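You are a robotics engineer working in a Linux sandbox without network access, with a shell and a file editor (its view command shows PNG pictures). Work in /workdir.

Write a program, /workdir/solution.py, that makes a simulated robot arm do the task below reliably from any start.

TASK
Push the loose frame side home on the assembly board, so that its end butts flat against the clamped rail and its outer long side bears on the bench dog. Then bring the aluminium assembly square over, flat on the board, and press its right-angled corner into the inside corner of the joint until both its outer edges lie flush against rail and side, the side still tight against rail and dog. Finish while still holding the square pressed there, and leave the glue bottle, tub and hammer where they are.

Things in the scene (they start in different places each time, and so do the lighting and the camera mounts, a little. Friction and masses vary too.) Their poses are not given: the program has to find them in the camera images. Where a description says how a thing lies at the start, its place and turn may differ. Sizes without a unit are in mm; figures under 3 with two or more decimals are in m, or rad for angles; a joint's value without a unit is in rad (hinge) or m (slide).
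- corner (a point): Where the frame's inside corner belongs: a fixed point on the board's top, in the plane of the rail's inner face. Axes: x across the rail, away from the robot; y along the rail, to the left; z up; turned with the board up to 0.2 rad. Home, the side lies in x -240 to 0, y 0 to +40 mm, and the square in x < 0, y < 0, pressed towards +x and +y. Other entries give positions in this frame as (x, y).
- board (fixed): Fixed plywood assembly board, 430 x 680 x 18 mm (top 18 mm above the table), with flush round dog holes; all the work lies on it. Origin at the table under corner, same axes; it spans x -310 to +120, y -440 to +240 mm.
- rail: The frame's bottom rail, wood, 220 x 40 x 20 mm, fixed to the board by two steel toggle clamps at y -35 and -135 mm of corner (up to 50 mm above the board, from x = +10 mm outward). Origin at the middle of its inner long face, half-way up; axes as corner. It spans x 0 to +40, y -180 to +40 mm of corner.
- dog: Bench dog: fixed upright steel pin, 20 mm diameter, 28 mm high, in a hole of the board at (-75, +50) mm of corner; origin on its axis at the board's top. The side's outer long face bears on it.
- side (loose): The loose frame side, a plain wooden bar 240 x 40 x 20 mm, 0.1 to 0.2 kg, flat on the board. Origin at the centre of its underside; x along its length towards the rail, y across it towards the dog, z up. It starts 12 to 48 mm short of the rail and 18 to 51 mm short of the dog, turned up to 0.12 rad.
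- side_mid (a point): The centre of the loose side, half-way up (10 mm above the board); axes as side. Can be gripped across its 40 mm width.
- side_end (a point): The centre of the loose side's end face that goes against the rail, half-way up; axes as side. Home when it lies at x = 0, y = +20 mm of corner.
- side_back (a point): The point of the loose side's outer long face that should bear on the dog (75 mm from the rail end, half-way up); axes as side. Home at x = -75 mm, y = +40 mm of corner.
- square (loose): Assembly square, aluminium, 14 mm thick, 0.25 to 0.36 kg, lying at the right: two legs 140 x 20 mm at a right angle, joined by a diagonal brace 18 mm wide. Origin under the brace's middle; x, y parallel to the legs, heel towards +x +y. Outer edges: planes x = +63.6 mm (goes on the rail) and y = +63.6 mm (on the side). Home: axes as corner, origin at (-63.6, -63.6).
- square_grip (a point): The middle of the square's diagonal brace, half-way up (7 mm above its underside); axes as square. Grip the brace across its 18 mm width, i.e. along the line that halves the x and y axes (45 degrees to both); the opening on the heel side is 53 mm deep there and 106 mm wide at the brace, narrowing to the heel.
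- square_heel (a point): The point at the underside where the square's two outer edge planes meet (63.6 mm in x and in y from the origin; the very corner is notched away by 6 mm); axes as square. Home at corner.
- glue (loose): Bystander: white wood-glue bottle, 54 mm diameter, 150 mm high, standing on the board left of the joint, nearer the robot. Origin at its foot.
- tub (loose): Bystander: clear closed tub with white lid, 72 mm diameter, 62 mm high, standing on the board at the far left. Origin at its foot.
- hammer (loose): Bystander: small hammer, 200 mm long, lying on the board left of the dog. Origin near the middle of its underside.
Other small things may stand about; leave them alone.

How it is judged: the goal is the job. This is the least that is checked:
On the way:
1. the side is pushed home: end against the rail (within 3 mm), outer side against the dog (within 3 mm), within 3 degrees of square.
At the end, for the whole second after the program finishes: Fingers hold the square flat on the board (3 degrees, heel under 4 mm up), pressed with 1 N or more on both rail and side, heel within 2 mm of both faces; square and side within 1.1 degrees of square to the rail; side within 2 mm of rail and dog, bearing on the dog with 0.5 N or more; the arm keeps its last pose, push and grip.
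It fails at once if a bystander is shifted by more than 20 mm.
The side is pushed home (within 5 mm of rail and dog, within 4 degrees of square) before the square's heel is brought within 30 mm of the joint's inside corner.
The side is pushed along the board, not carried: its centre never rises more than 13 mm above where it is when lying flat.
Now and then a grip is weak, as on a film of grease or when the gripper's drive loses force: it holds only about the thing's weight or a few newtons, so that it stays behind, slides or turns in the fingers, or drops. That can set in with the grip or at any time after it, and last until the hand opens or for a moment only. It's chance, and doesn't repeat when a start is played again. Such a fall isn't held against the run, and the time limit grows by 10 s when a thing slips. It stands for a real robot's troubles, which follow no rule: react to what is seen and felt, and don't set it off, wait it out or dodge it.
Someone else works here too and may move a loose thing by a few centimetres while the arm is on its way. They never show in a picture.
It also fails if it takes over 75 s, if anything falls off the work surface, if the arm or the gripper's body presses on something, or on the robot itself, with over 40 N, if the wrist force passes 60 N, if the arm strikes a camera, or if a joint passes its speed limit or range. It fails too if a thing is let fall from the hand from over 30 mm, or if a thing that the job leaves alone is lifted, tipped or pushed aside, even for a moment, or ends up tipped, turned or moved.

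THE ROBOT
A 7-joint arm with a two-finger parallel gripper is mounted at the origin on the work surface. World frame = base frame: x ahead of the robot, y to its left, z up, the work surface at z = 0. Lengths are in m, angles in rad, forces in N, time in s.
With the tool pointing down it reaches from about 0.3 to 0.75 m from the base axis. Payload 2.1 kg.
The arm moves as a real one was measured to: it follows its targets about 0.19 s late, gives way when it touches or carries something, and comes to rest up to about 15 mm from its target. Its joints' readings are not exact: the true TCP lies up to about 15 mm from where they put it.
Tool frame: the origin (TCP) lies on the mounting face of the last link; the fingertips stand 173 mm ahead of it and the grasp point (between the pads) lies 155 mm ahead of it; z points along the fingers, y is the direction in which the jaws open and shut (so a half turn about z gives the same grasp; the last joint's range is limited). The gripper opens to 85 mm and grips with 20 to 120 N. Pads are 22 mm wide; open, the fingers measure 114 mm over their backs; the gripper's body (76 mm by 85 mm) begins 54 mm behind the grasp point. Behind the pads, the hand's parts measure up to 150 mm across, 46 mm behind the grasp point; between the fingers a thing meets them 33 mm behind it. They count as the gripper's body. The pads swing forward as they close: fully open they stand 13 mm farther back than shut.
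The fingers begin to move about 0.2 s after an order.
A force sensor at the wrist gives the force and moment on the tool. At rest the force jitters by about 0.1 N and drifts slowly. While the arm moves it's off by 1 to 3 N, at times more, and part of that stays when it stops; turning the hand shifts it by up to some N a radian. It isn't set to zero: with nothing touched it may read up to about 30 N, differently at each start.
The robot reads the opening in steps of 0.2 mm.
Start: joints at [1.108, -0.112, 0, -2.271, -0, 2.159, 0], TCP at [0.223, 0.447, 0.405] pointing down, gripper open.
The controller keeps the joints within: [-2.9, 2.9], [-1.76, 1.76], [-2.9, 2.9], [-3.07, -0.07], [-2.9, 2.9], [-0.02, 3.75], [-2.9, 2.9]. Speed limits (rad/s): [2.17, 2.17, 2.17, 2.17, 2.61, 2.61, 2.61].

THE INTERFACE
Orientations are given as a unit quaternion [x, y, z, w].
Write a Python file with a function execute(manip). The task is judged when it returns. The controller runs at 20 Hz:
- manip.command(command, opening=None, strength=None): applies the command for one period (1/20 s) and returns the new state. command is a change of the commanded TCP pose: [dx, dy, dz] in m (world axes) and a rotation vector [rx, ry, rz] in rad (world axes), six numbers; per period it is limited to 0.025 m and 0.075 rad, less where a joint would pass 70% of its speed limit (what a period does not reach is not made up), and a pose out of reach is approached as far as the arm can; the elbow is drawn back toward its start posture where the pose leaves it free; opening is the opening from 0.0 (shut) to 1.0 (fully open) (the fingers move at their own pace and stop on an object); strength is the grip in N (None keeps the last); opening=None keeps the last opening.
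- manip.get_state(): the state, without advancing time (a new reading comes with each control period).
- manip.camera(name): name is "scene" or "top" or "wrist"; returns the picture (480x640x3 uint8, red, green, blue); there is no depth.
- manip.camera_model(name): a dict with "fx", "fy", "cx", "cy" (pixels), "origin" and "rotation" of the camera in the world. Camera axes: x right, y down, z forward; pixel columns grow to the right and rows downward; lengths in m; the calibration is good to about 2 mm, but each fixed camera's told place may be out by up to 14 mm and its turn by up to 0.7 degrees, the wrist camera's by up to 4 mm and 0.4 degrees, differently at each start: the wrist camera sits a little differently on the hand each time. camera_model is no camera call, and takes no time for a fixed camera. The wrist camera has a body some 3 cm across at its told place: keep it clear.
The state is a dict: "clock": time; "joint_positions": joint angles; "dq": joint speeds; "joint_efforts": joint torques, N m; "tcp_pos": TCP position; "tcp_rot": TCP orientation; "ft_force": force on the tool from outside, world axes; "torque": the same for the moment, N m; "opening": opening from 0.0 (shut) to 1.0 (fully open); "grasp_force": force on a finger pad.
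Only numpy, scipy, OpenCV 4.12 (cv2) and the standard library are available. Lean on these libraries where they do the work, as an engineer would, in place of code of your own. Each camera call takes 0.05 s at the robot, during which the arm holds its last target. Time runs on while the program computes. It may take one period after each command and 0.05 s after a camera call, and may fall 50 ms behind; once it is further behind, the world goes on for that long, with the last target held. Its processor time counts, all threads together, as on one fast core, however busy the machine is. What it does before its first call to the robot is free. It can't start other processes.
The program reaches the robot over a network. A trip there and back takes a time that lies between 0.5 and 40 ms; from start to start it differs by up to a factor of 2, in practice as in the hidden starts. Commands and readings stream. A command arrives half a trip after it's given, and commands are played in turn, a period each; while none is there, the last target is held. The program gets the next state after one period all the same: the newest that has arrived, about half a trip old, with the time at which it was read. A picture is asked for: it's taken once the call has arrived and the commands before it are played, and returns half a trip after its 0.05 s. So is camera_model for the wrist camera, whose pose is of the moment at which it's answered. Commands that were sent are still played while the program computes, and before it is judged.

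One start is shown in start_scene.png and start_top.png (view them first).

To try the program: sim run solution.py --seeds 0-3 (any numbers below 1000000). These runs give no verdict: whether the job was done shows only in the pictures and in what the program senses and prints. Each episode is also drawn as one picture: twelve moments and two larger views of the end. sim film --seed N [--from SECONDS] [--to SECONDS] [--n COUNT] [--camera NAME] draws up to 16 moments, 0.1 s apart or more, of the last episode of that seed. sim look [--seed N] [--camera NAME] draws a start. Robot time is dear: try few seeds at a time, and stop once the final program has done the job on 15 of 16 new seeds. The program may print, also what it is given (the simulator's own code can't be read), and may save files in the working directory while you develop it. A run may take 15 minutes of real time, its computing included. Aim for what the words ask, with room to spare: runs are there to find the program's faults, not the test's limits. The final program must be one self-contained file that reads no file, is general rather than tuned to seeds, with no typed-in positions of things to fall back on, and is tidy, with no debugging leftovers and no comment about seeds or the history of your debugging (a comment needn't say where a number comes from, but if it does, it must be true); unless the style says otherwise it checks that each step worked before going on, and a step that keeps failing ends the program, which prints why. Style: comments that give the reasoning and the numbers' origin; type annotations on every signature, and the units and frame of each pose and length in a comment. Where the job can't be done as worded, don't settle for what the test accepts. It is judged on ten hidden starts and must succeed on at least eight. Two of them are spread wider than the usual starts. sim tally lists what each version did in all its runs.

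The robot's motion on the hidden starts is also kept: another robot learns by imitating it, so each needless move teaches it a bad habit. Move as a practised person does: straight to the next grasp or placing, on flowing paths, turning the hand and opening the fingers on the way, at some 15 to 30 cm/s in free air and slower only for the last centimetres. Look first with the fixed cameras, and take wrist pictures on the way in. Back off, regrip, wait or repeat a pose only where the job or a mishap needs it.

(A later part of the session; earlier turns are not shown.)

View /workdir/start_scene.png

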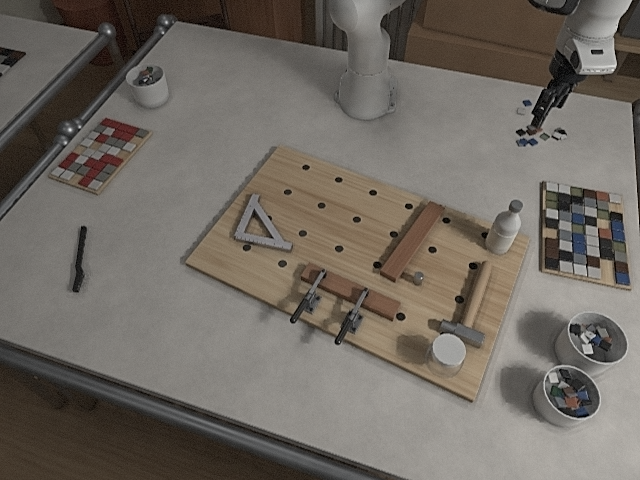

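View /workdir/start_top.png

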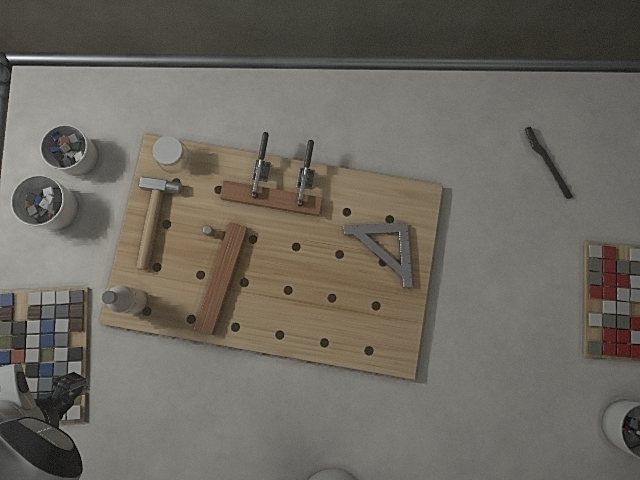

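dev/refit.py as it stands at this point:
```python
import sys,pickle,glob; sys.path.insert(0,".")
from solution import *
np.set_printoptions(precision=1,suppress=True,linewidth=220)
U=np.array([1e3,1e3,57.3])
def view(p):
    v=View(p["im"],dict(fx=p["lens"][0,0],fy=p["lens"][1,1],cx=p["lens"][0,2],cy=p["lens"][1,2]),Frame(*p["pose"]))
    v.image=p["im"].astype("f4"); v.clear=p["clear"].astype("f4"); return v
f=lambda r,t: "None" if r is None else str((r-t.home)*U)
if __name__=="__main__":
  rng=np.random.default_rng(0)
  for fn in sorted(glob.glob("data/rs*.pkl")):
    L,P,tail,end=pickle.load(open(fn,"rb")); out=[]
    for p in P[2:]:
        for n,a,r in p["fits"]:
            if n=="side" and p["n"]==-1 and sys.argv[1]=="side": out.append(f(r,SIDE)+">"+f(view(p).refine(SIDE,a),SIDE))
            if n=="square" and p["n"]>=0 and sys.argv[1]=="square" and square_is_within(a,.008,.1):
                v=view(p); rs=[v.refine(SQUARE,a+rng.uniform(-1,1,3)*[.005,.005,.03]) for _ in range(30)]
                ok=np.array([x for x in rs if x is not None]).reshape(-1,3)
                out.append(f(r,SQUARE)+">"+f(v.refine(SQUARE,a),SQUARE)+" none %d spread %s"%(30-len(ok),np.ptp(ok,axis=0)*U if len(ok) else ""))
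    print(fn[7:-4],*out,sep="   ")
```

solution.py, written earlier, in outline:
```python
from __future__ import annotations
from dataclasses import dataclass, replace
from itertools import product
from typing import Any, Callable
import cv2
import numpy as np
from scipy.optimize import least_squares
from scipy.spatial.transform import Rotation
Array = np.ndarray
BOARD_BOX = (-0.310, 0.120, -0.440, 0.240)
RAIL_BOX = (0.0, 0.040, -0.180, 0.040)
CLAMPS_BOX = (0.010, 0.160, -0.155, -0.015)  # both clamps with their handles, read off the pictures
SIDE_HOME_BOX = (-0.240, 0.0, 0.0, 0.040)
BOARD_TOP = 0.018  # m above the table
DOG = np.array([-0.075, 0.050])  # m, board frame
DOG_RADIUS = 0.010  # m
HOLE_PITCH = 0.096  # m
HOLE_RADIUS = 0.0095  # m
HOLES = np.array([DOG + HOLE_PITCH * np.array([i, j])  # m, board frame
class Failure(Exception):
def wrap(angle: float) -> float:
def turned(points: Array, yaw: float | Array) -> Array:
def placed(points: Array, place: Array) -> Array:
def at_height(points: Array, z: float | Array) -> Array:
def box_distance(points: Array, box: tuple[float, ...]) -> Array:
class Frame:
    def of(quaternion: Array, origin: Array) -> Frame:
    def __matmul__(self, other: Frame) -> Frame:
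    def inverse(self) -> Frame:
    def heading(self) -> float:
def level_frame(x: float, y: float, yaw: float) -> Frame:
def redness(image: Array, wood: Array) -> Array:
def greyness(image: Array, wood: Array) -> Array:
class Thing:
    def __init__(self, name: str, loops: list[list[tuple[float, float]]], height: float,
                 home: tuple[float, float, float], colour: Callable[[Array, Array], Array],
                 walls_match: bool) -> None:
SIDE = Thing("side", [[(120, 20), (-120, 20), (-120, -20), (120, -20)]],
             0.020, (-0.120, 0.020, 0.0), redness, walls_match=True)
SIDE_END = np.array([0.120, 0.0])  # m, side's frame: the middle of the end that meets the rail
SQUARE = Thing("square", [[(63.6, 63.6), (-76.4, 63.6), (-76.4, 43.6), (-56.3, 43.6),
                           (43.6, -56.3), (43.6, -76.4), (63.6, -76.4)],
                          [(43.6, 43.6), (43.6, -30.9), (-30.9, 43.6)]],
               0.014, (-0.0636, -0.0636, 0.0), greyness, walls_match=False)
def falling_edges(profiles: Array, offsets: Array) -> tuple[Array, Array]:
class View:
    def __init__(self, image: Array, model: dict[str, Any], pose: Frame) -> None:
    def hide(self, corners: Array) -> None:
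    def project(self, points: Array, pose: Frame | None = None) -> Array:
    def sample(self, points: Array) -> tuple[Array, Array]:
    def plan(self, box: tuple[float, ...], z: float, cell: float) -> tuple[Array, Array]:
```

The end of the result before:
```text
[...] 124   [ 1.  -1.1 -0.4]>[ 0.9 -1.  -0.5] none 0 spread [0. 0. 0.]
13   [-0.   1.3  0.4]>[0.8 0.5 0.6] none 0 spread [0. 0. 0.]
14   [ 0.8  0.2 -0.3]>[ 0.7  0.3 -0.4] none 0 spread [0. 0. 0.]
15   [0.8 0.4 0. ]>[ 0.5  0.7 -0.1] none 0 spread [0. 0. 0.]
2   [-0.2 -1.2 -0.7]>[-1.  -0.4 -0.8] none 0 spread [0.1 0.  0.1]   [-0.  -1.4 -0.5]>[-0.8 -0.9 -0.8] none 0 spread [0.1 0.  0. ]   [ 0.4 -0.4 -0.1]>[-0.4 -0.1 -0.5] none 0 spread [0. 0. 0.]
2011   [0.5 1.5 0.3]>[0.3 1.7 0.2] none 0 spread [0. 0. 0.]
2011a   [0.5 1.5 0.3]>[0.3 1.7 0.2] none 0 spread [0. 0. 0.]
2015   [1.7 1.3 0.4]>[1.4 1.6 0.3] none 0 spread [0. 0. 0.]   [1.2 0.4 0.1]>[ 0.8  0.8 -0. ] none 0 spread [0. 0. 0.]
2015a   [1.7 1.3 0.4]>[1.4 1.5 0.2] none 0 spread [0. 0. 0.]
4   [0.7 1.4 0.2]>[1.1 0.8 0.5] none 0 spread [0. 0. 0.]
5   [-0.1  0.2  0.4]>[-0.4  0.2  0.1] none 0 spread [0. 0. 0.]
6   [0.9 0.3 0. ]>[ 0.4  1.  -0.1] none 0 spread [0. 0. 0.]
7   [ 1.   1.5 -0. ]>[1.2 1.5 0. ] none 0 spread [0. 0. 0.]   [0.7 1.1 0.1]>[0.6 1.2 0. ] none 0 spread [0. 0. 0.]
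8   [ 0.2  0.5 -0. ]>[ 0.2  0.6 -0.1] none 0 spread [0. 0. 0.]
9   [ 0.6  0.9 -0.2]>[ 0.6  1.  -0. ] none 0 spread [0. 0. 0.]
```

```bash
cd /workdir; cat > /tmp/marg.py <<'E'
import sys; sys.path.insert(0,"dev"); sys.path.insert(0,".")
import refit; from refit import *
import solution
ST={}
def tr(fr,ev,arg):
    if fr.f_code.co_name=="refine":
        def loc(fr,ev,arg):
            if ev=="return": ST.clear(); ST.update(fr.f_locals)
            return loc
        return loc
R=[]
for fn in sorted(glob.glob("data/rs*.pkl")):
    L,P,tail,end=pickle.load(open(fn,"rb"))
    for p in P:
        for n,a,r in p["fits"]:
            if r is None: continue
            t=SIDE if n=="side" else SQUARE
            sys.settrace(tr); x=view(p).refine(t,a,a if "110" in fn or "124" in fn else None); sys.settrace(None)
            R.append((fn[7:-4],round(p["t"],1),n,p["n"]>=0,x is None,int(ST["use"].sum()),round(ST["on_edge"].sum()/ST["seen"].sum(),2) if "on_edge" in ST else 0,round(ST["support"][0],1) if "support" in ST else 0, None if x is None else np.round((x-r)*U,1)))
print(len(R),"none:",[r for r in R if r[4]])
for k in (5,6,7):
    print(k); [print("  ",r) for r in sorted(R,key=lambda r:r[k])[:10]]
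print([r for r in R if r[8] is not None and np.abs(r[8]).max()>1.5])
E
python3 /tmp/marg.py
```

```text
430 none: []
5
   ('15', 6.9, 'side', True, False, 30, np.float64(0.65), np.float64(9.0), array([-0. ,  0.1,  0.1]))
   ('15', 7.0, 'side', True, False, 34, np.float64(0.78), np.float64(9.0), array([ 0. ,  0. , -0.1]))
   ('7', 8.2, 'side', True, False, 39, np.float64(0.95), np.float64(8.0), array([0., 0., 0.]))
   ('2', 21.5, 'square', True, False, 40, np.float64(1.0), np.float64(7.3), array([-0.9,  0.3, -0.4]))
   ('7', 5.5, 'side', True, False, 40, np.float64(0.98), np.float64(8.0), array([ 0. , -0.1, -0. ]))
   ('7', 7.1, 'side', True, False, 40, np.float64(0.98), np.float64(8.0), array([-0.,  0.,  0.]))
   ('14', 7.9, 'side', True, False, 41, np.float64(1.0), np.float64(9.0), array([-0., -0.,  0.]))
   ('15', 9.8, 'side', True, False, 41, np.float64(0.98), np.float64(9.0), array([-0. , -0.1, -0. ]))
   ('15', 26.1, 'square', True, False, 41, np.float64(1.0), np.float64(7.4), array([-0.3,  0.2, -0.1]))
   ('2', 5.7, 'side', True, False, 41, np.float64(1.0), np.float64(9.0), array([0., 0., 0.]))
6
   ('14', 0.1, 'side', False, False, 136, np.float64(0.57), np.float64(14.0), array([-0.2,  0. ,  0. ]))
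   ('2015', 46.7, 'side', False, False, 88, np.float64(0.58), np.float64(8.0), array([-0.6, -3.8, -3.1]))
   ('7', 17.1, 'side', False, False, 119, np.float64(0.59), np.float64(8.0), array([-0.1, -0.1,  0.1]))
   ('7', 32.0, 'side', False, False, 121, np.float64(0.59), np.float64(9.0), array([0. , 0.1, 0.1]))
   ('13', 10.9, 'side', False, False, 123, np.float64(0.62), np.float64(9.0), array([-0.1, -0.1, -0.1]))
   ('110', 21.1, 'side', False, False, 124, np.float64(0.65), np.float64(9.0), array([0.1, 0.1, 0.1]))
   ('15', 6.9, 'side', True, False, 30, np.float64(0.65), np.float64(9.0), array([-0. ,  0.1,  0.1]))
   ('5', 13.1, 'side', False, False, 120, np.float64(0.65), np.float64(9.0), array([-0.2, -1.1, -0.7]))
   ('13', 17.9, 'side', False, False, 102, np.float64(0.67), np.float64(7.0), array([-0.1, -0.5,  0.4]))
   ('2011', 17.3, 'side', False, False, 121, np.float64(0.69), np.float64(8.0), array([-0. ,  0.1,  0.1]))
7
   ('110', 3.7, 'side', True, False, 92, np.float64(0.99), np.float64(-0.0), array([-30. ,  -1.4,   0. ]))
   ('110', 4.2, 'side', True, False, 69, np.float64(0.99), np.float64(0.0), array([-38. ,  -1.9,  -0. ]))
   ('110', 5.6, 'side', True, False, 42, np.float64(1.0), np.float64(-0.0), array([ 0. , -0.1, -0.1]))
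   ('110', 7.0, 'side', True, False, 42, np.float64(1.0), np.float64(-0.0), array([ 0., -0., -0.]))
   ('110', 8.5, 'side', True, False, 42, np.float64(1.0), np.float64(0.0), array([-0.,  0.,  0.]))
   ('110', 10.1, 'side', True, False, 42, np.float64(1.0), np.float64(0.0), array([-0., -0., -0.]))
   ('124', 3.2, 'side', True, False, 92, np.float64(1.0), np.float64(-0.0), array([-46. ,  -1.1,  -0. ]))
   ('124', 3.7, 'side', True, False, 70, np.float64(1.0), np.float64(0.0), array([-70. ,  -1.7,   0. ]))
   ('124', 5.1, 'side', True, False, 42, np.float64(1.0), np.float64(0.0), array([-0.,  0.,  0.]))
   ('124', 9.0, 'side', True, False, 104, np.float64(1.0), np.float64(-0.0), array([-6.1, -1.6,  0. ]))
[('110', 3.7, 'side', True, False, 92, np.float64(0.99), np.float64(-0.0), array([-30. ,  -1.4,   0. ])), ('110', 4.2, 'side', True, False, 69, np.float64(0.99), np.float64(0.0), array([-38. ,  -1.9,  -0. ])), ('124', 3.2, 'side', True, False, 92, np.float64(1.0), np.float64(-0.0), array([-46. ,  -1.1,  -0. ])), ('124', 3.7, 'side', True, False, 70, np.float64(1.0), np.float64(0.0), array([-70. ,  -1.7,   0. ])), ('124', 9.0, 'side', True, False, 104, np.float64(1.0), np.float64(-0.0), array([-6.1, -1.6,  0. ])), ('124', 9.5, 'side', True, False, 78, np.float64(1.0), np.float64(-0.0), array([9.9, 2.6, 0. ])), ('124', 9.9, 'side', True, False, 58, np.float64(1.0), np.float64(0.0), array([-69.9, -18.2,  -0. ])), ('2015', 46.1, 'side', False, False, 117, np.float64(0.82), np.float64(8.0), array([-0.1, -1.8, -1.4])), ('2015', 46.7, 'side', False, False, 88, np.float64(0.58), np.float64(8.0), array([-0.6, -3.8, -3.1])), ('5', 21.7, 'side', False, False, 120, np.float64(0.75), np.float64(9.0), array([ 0.1, -2.3, -1.5]))]
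```

```bash
cd /workdir; awk 'length>120' solution.py; sim run solution.py --seeds 2011,2015 | tee /tmp/g0; sim run solution.py --seeds 3000-3003 | tee /tmp/g1; cat dev/ends.py; cat /tmp/g0 /tmp/g1 > /tmp/g01; python3 dev/ends.py /tmp/g01
```

View /workdir/pics/m.png

```text
seed 2011: ran (18.06 s)
  peaks (forces smoothed over 0.04 s; joint_speed as a share of its limit): {'wrist_N': 11.67, 'joint_speed': 0.24}
  printed:
    Done: the square is held with 6.9 N towards the rail, 7.8 N towards the side, 4.2 N down.
seed 2015: ran (19.71 s, 0.05 s of it while the program computed)
  peaks (forces smoothed over 0.04 s; joint_speed as a share of its limit): {'wrist_N': 15.19, 'joint_speed': 0.54}
  printed:
    Done: the square is held with 6.9 N towards the rail, 8.0 N towards the side, 3.4 N down.
seed 2011 drawn, picture: /workdir/pics/film_87_2011.png
seed 2015 drawn, picture: /workdir/pics/film_87_2015.png
2 run
seed 3000: ran (20.77 s, 0.06 s of it while the program computed)
  peaks (forces smoothed over 0.04 s; joint_speed as a share of its limit): {'wrist_N': 16.34, 'joint_speed': 0.38}
  printed:
    Done: the square is held with 8.6 N towards the rail, 8.5 N towards the side, 3.8 N down.
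seed 3001: ran (19.18 s, 0.05 s of it while the program computed)
  peaks (forces smoothed over 0.04 s; joint_speed as a share of its limit): {'wrist_N': 17.11, 'joint_speed': 0.29}
  printed:
    12.3 s: the grip on the square gave way
    Done: the square is held with 7.0 N towards the rail, 7.5 N towards the side, 4.4 N down.
seed 3002: ran (20.48 s, 0.05 s of it while the program computed)
  peaks (forces smoothed over 0.04 s; joint_speed as a share of its limit): {'wrist_N': 14.63, 'joint_speed': 0.26}
  printed:
    12.5 s: the grip on the square gave way
    Done: the square is held with 6.8 N towards the rail, 7.7 N towards the side, 4.7 N down.
seed 3003: ran (20.52 s, 0.05 s of it while the program computed)
  peaks (forces smoothed over 0.04 s; joint_speed as a share of its limit): {'wrist_N': 16.6, 'joint_speed': 0.38}
  printed:
    Done: the square is held with 6.1 N towards the rail, 7.9 N towards the side, 3.2 N down.
seed 3000 drawn, picture: /workdir/pics/film_91_3000.png
seed 3001 drawn, picture: /workdir/pics/film_91_3001.png
seed 3002 drawn, picture: /workdir/pics/film_91_3002.png
seed 3003 drawn, picture: /workdir/pics/film_91_3003.png
4 run
import re,cv2,numpy as np,sys
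o=[]
for s,f in re.findall(r"seed (\d+) drawn, picture: (\S+)",open(sys.argv[1]).read()):
    im=cv2.imread(f)[675:].copy(); cv2.putText(im,s,(10,50),0,1.1,(0,255,255),2); o.append(cv2.resize(im,None,fx=.83,fy=.83,interpolation=cv2.INTER_AREA))
cv2.imwrite("pics/m.png",np.vstack([np.hstack(o[i:i+2]) for i in range(0,len(o),2)]))
```

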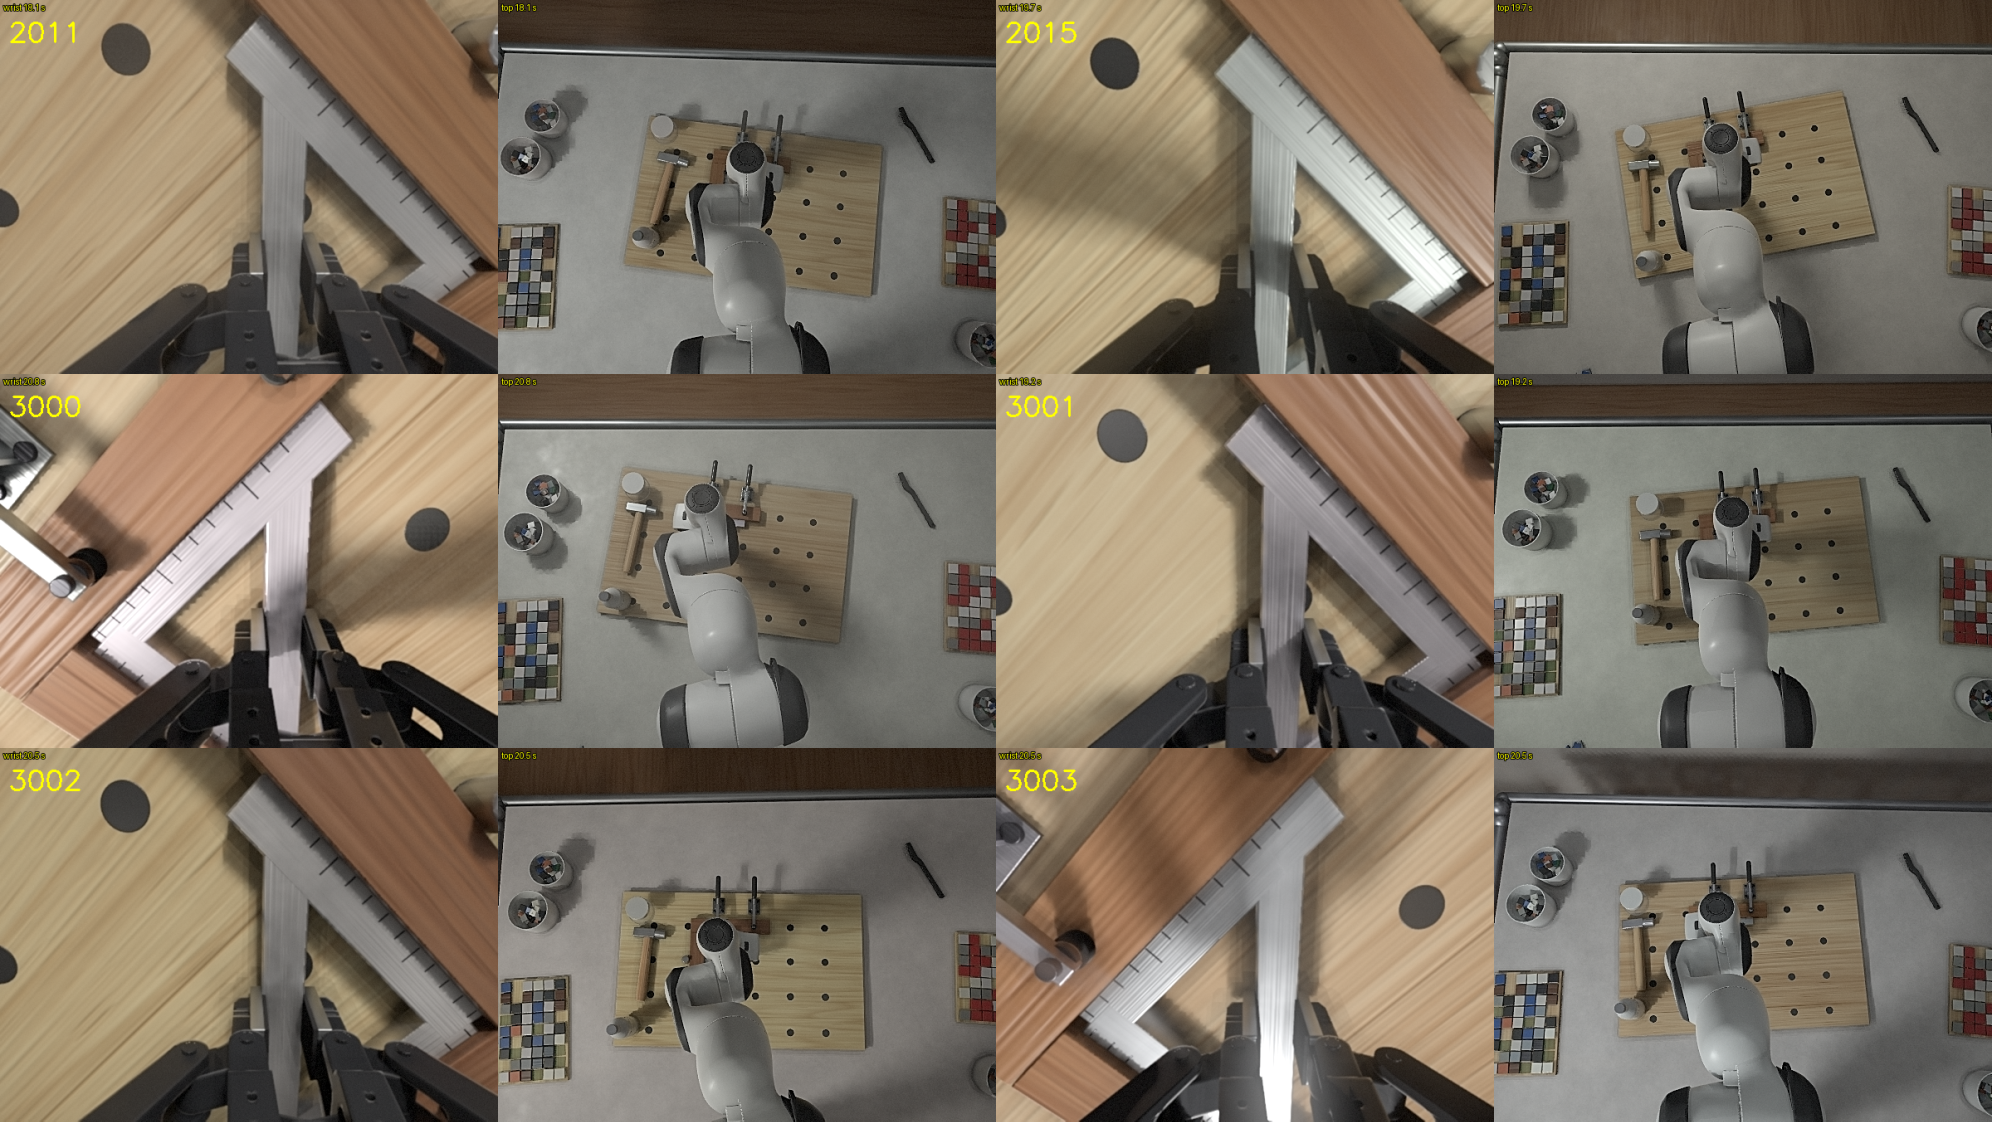

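```bash
cd /workdir; for r in 3004-3007 3008-3011 3012-3015; do sim run solution.py --seeds $r > /tmp/g$r; grep -v drawn /tmp/g$r | sed 's/(forces smoothed.*limit)//'; grep -q Stopped /tmp/g$r && break; done; cat /tmp/g30* > /tmp/gall; python3 dev/ends.py /tmp/gall
```

View /workdir/pics/m.png

```text
seed 3004: ran (18.92 s, 0.07 s of it while the program computed)
  peaks : {'wrist_N': 14.06, 'joint_speed': 0.35}
  printed:
    Done: the square is held with 7.8 N towards the rail, 8.3 N towards the side, 5.4 N down.
seed 3005: ran (18.72 s, 0.07 s of it while the program computed)
  peaks : {'wrist_N': 15.19, 'joint_speed': 0.36}
  printed:
    Done: the square is held with 8.2 N towards the rail, 7.9 N towards the side, 3.6 N down.
seed 3006: ran (18.57 s, 0.06 s of it while the program computed)
  peaks : {'wrist_N': 12.91, 'joint_speed': 0.27}
  printed:
    Done: the square is held with 6.8 N towards the rail, 7.5 N towards the side, 5.0 N down.
seed 3007: ran (18.21 s, 0.05 s of it while the program computed)
  peaks : {'wrist_N': 12.53, 'joint_speed': 0.4}
  printed:
    Done: the square is held with 6.8 N towards the rail, 8.4 N towards the side, 4.1 N down.
4 run
seed 3008: ran (17.52 s, 0.06 s of it while the program computed)
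  peaks : {'wrist_N': 13.06, 'joint_speed': 0.4}
  printed:
    Done: the square is held with 6.6 N towards the rail, 7.9 N towards the side, 4.8 N down.
seed 3009: ran (19.56 s, 0.05 s of it while the program computed)
  peaks : {'wrist_N': 15.71, 'joint_speed': 0.68}
  printed:
    Done: the square is held with 6.2 N towards the rail, 7.7 N towards the side, 3.0 N down.
seed 3010: ran (19.73 s, 0.05 s of it while the program computed)
  peaks : {'wrist_N': 15.6, 'joint_speed': 0.42}
  printed:
    Done: the square is held with 6.4 N towards the rail, 7.9 N towards the side, 3.6 N down.
seed 3011: ran (20.19 s, 0.05 s of it while the program computed)
  peaks : {'wrist_N': 12.11, 'joint_speed': 0.62}
  printed:
    Done: the square is held with 7.4 N towards the rail, 8.2 N towards the side, 3.4 N down.
4 run
seed 3012: ran (19.41 s, 0.06 s of it while the program computed)
  peaks : {'wrist_N': 12.3, 'joint_speed': 0.53}
  printed:
    Done: the square is held with 7.2 N towards the rail, 8.0 N towards the side, 3.1 N down.
seed 3013: ran (18.52 s, 0.05 s of it while the program computed)
  peaks : {'wrist_N': 13.85, 'joint_speed': 0.27}
  printed:
    Done: the square is held with 7.4 N towards the rail, 7.7 N towards the side, 6.2 N down.
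seed 3014: ran (18.03 s, 0.06 s of it while the program computed)
  peaks : {'wrist_N': 18.71, 'joint_speed': 0.67}
  printed:
    Done: the square is held with 7.9 N towards the rail, 7.8 N towards the side, 4.7 N down.
seed 3015: ran (20.83 s, 0.05 s of it while the program computed)
  peaks : {'wrist_N': 15.37, 'joint_speed': 0.67}
  printed:
    12.8 s: the grip on the square gave way
    Done: the square is held with 6.4 N towards the rail, 7.8 N towards the side, 3.5 N down.
4 run
```

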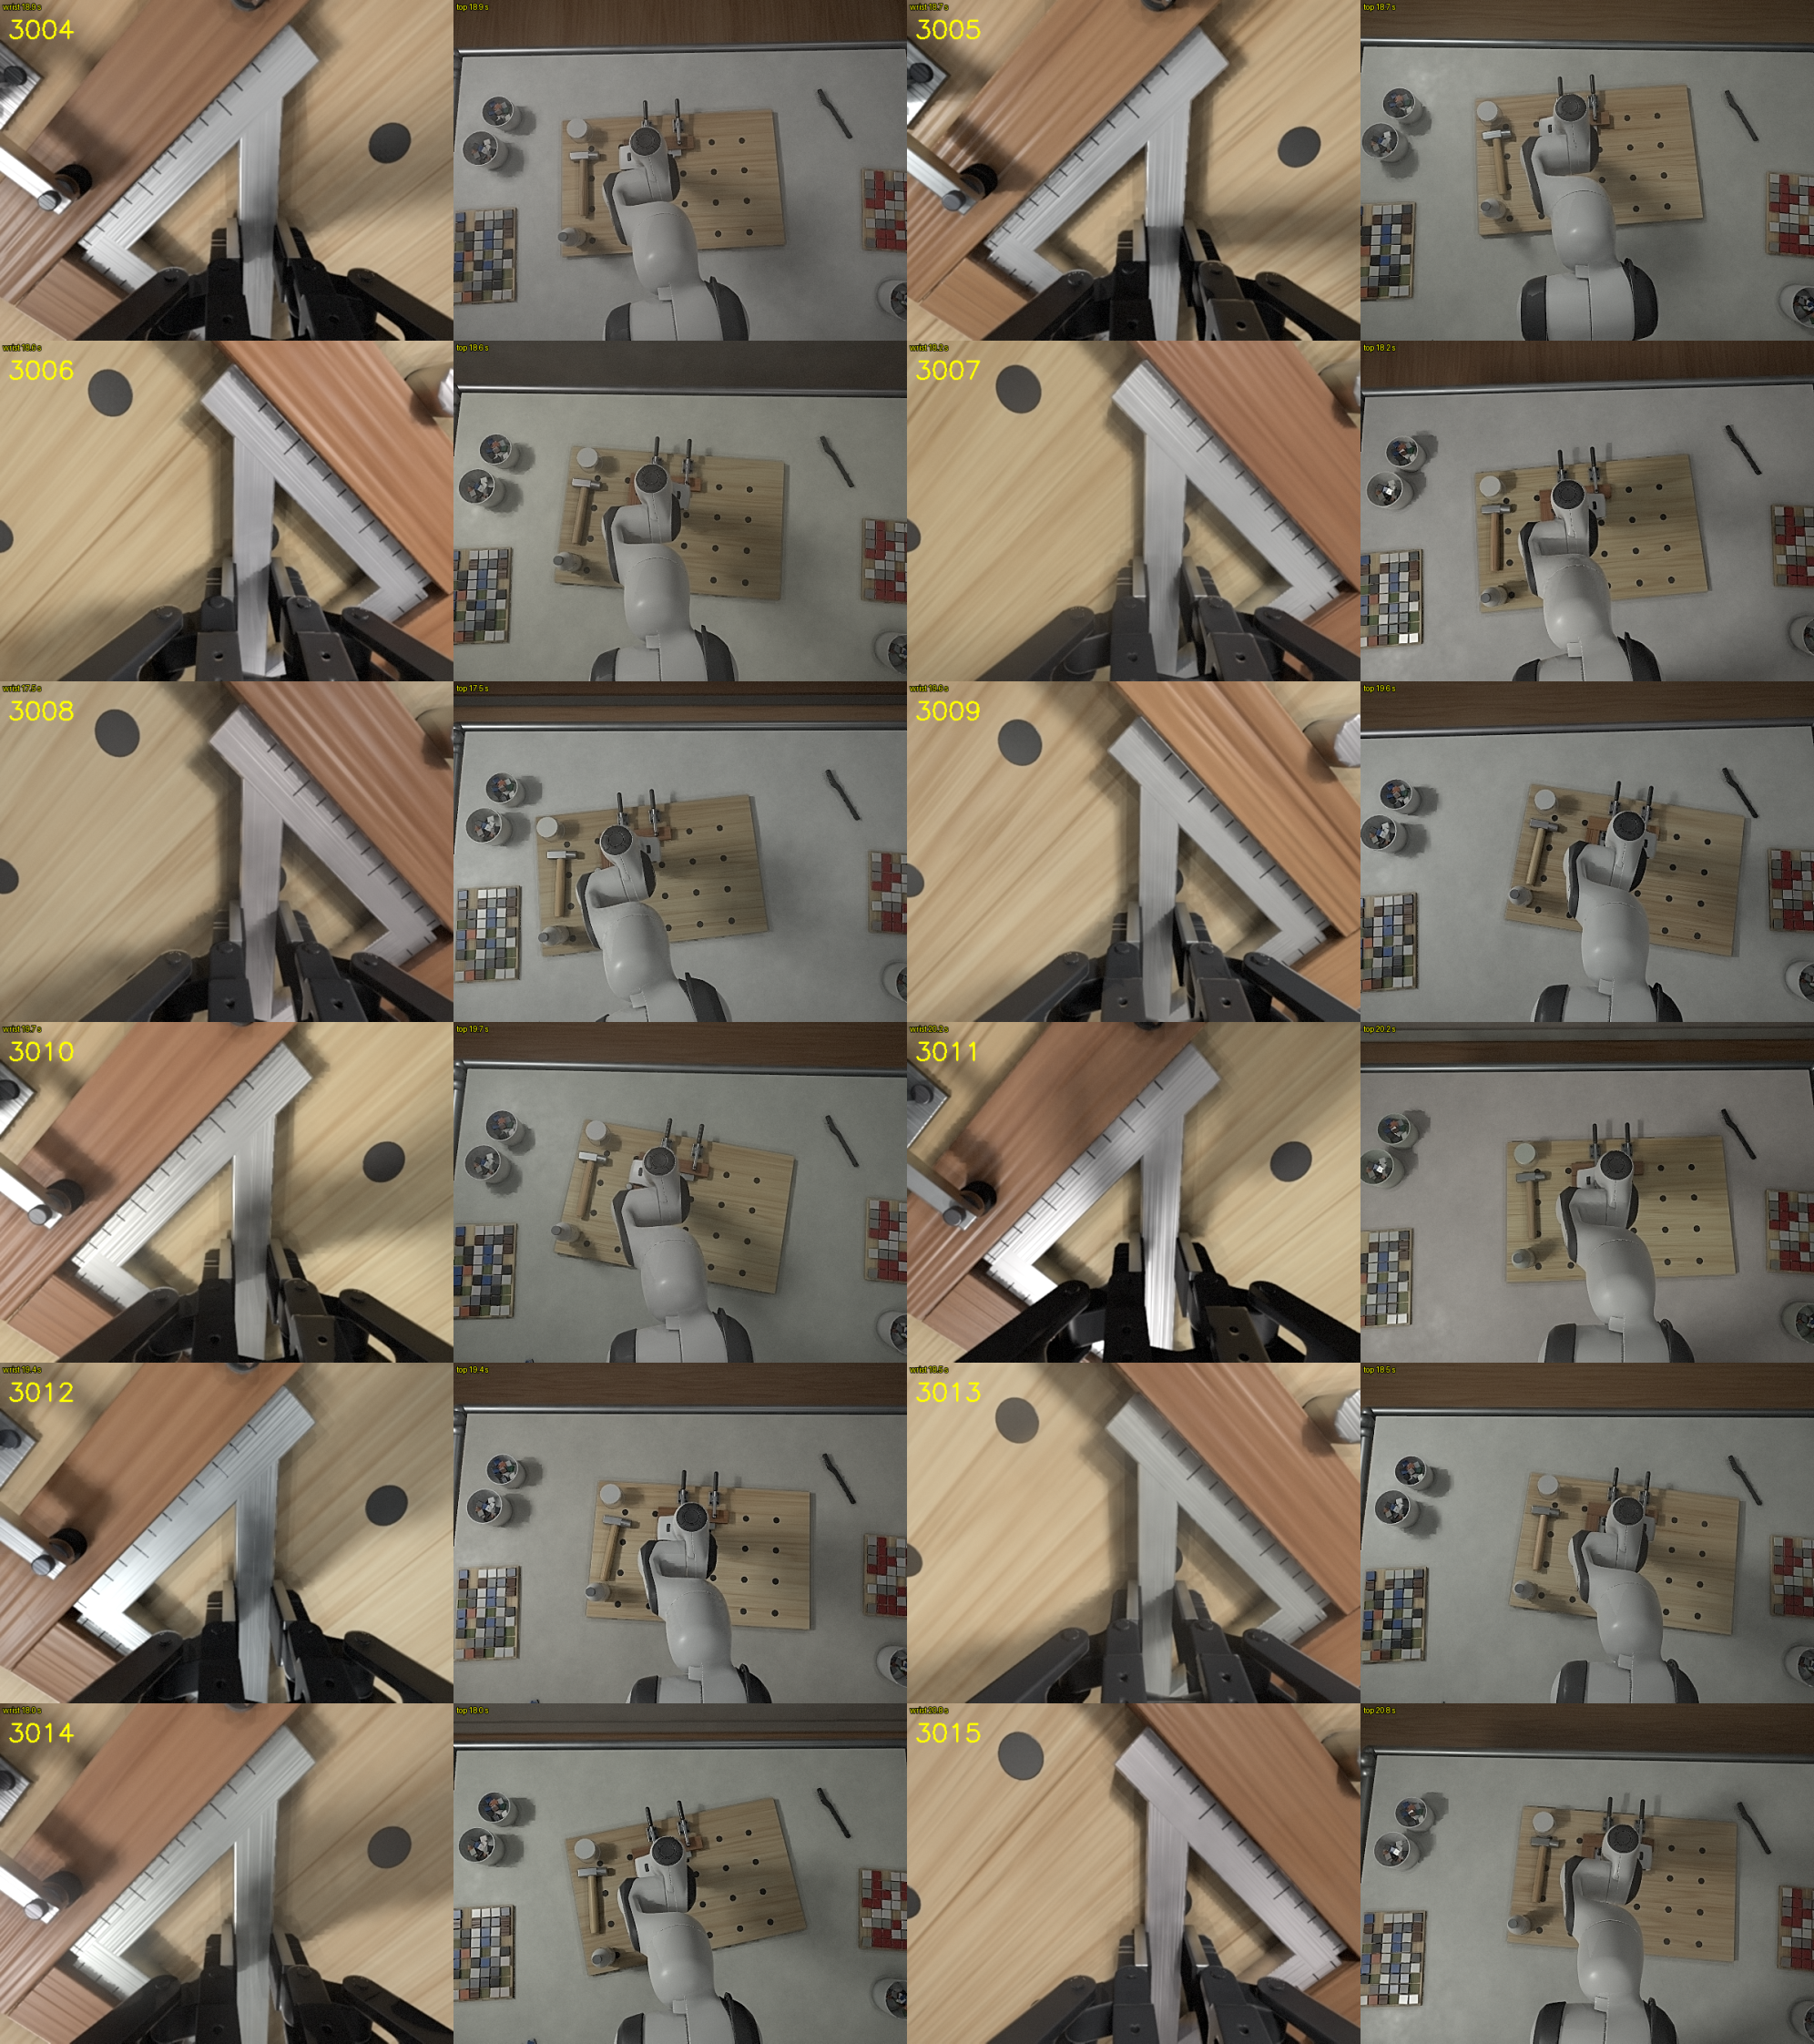

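```bash
cd /workdir; sim tally | tail -25; cmp <(cat dev/a_vision.py dev/b_motion.py) solution.py && wc -l solution.py; grep -niE "seed|debug|pickle|open\(|TODO" solution.py; python3 - <<'E'
import re,cv2,numpy as np
from solution import *
b=level_frame(.6,.1,.17); T=Frame.of([.9,.3,.1,.2],[.5,0,.3]); rng=np.random.default_rng(0)
for i in range(500):
    told=b.inverse()@T; p=Frame(cv2.Rodrigues(rng.normal(size=3)*1e-4)[0]@told.axes,told.origin)
    n=b@told@p.inverse(); b=Frame(Rotation.from_matrix(n.axes).as_matrix(),n.origin)
print("after 500 updates",np.abs(b.axes.T@b.axes-np.eye(3)).max())
o=[]
for s,f in re.findall(r"seed (\d+) drawn, picture: (\S+)",open('/tmp/g1').read()+open('/tmp/gall').read()):
    im=cv2.imread(f); a=cv2.cvtColor(im[:225,:300],6); e=cv2.cvtColor(im[450:675,900:1200],6)
    x=cv2.resize(np.dstack([a,a,e])[60:200,110:270],None,fx=3,fy=3,interpolation=cv2.INTER_CUBIC); cv2.putText(x,s,(5,25),0,.8,(0,255,255),2); o.append(x)
cv2.imwrite("pics/m.png",np.vstack([np.hstack(o[i:i+4]) for i in range(0,16,4)]))
E
```

View /workdir/pics/m.png

```text
versions 1-4: 49 runs
version 5, dev/rec.py: 1 runs, on seeds 3; peak wrist force 14 N, highest fall 0 mm, largest shift of a thing to be left alone 0 mm
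version 6, dev/rec.py: 4 runs, on seeds 4-7; peak wrist force 17 N, highest fall 0 mm, largest shift of a thing to be left alone 0 mm
version 7, dev/rec.py: 6 runs, on seeds 8-13; peak wrist force 19 N, highest fall 0 mm, largest shift of a thing to be left alone 0 mm
version 8, dev/rec.py: 1 runs, on seeds 14; peak wrist force 16 N, highest fall 0 mm, largest shift of a thing to be left alone 0 mm
version 9, dev/rec.py: 1 runs, on seeds 15; peak wrist force 17 N, highest fall 0 mm, largest shift of a thing to be left alone 0 mm
version 10, dev/rec.py: 2 runs, on seeds 110,124; peak wrist force 16 N, highest fall 0 mm, largest shift of a thing to be left alone 0 mm
version 11, dev/rec.py: 1 runs, on seeds 5; peak wrist force 16 N, highest fall 0 mm, largest shift of a thing to be left alone 0 mm
version 12, dev/rec.py: 1 runs, on seeds 2; peak wrist force 11 N, highest fall 0 mm, largest shift of a thing to be left alone 0 mm
version 13, solution.py: 16 runs, on seeds 2000-2015; peak wrist force 60 N, highest fall 0 mm, largest shift of a thing to be left alone 0 mm
version 14, dev/rec.py: 2 runs, on seeds 2011,2015; peak wrist force 16 N, highest fall 0 mm, largest shift of a thing to be left alone 0 mm
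version 15, dev/rec.py: 1 runs, on seeds 2015; peak wrist force 38 N, highest fall 0 mm, largest shift of a thing to be left alone 0 mm
version 16, solution.py as it stands: 18 runs, on seeds 2011,2015,3000-3015; peak wrist force 19 N, highest fall 0 mm, largest shift of a thing to be left alone 0 mm
1135 solution.py
after 500 updates 2.220446049250313e-16
```

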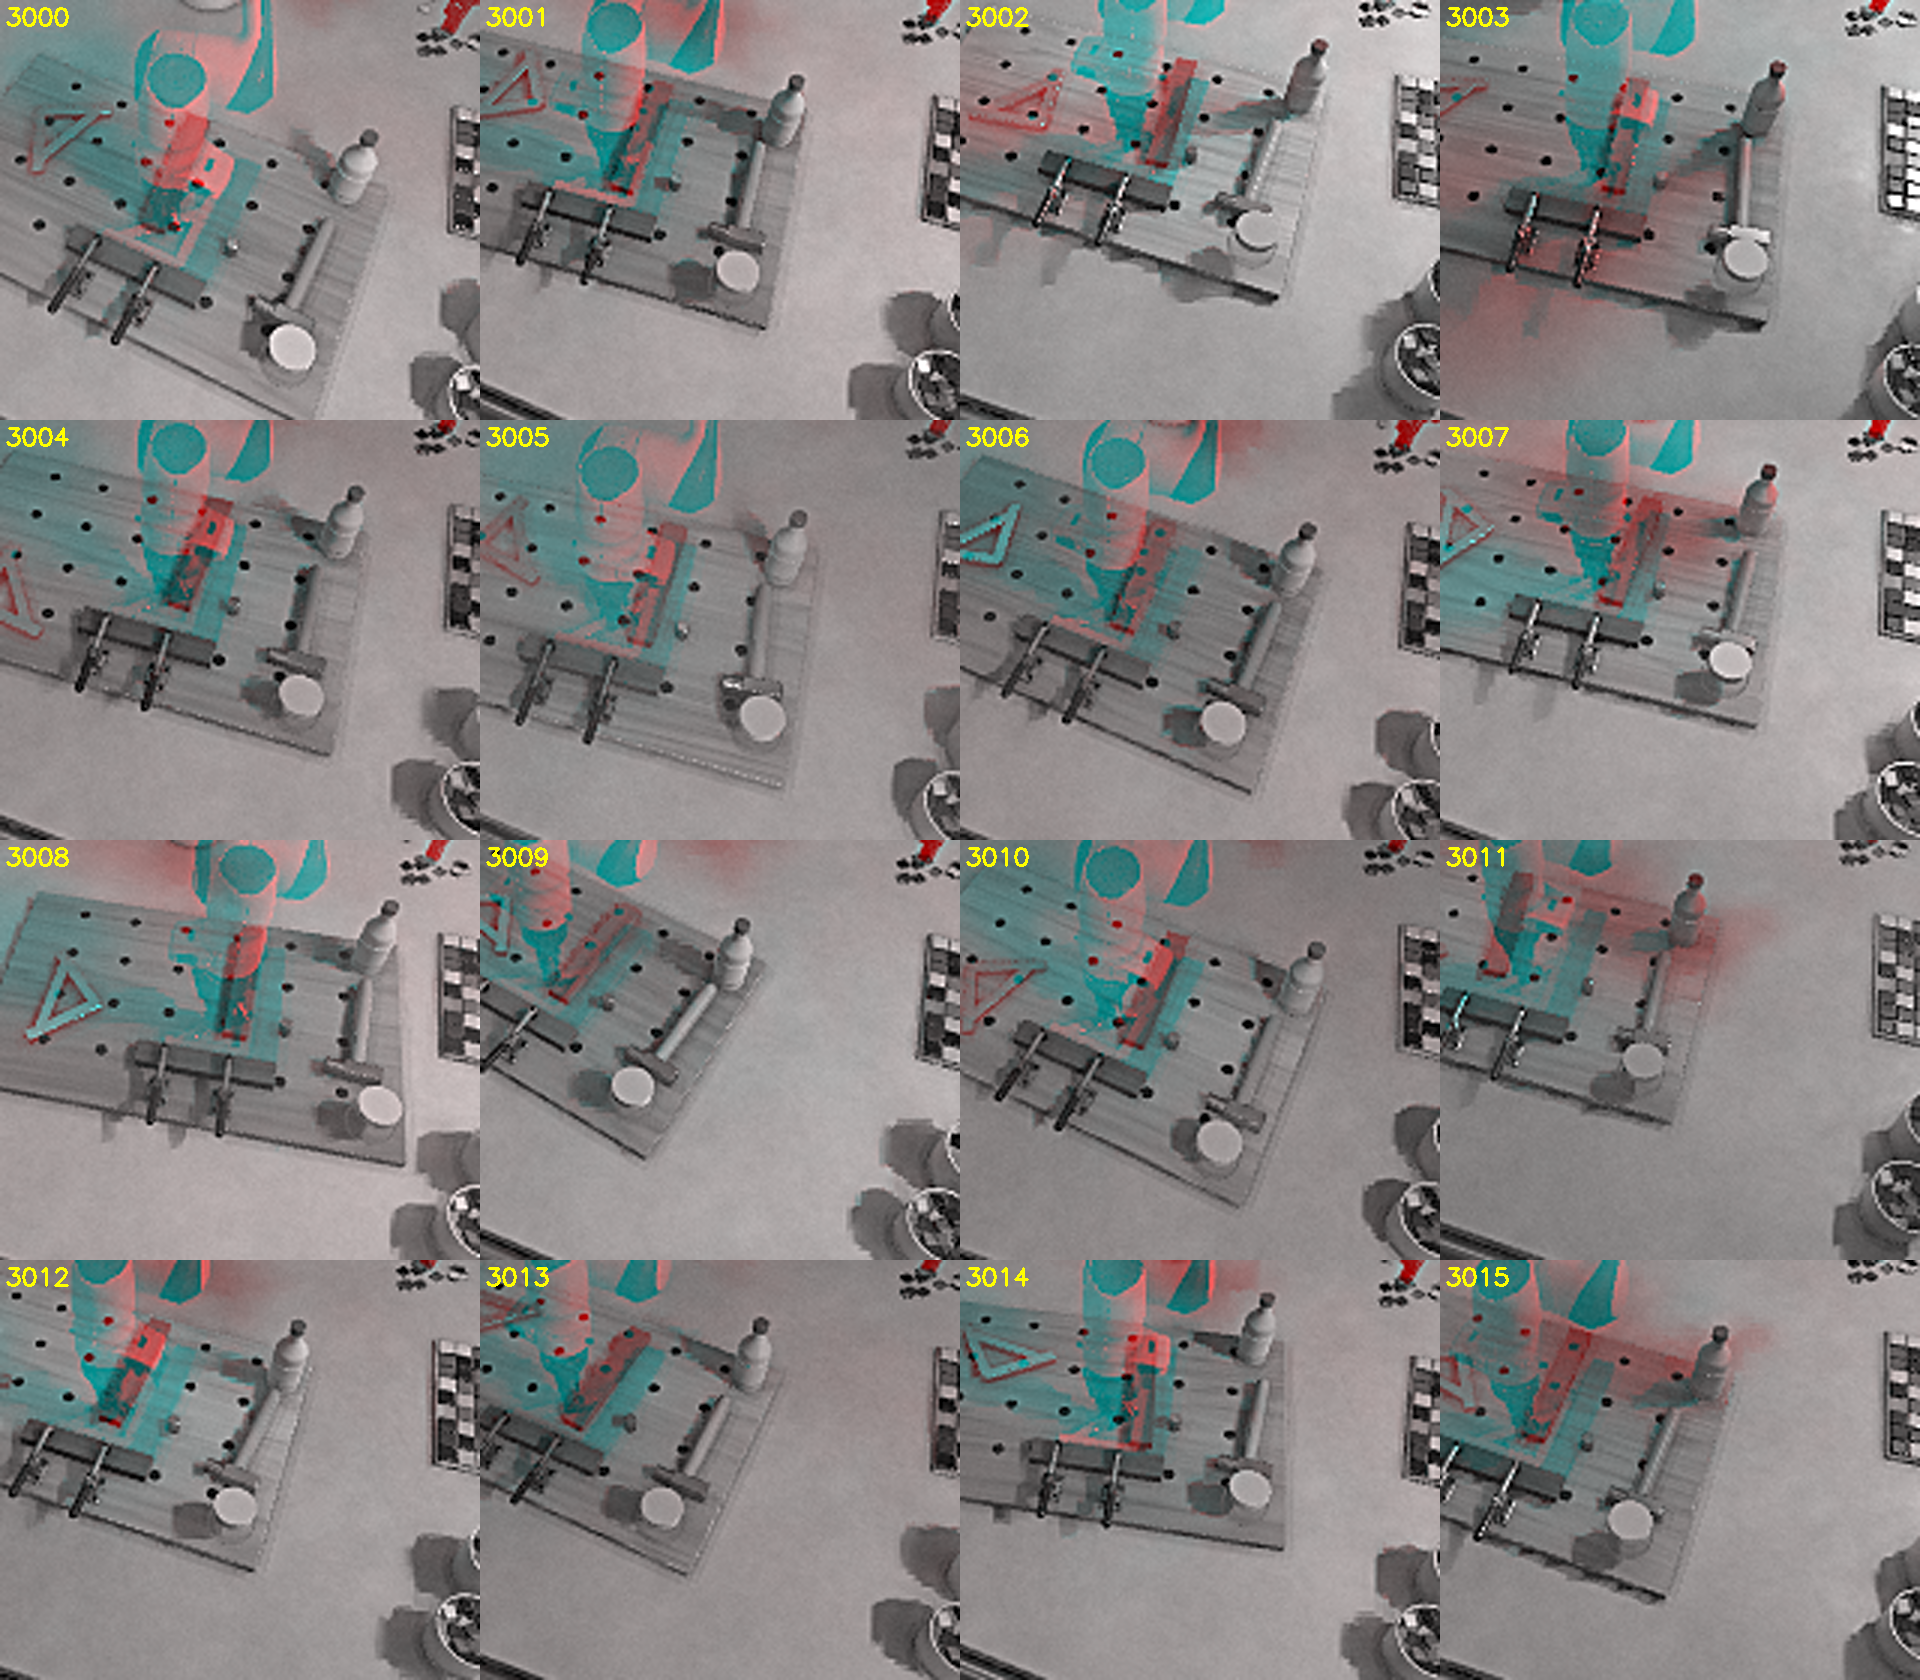

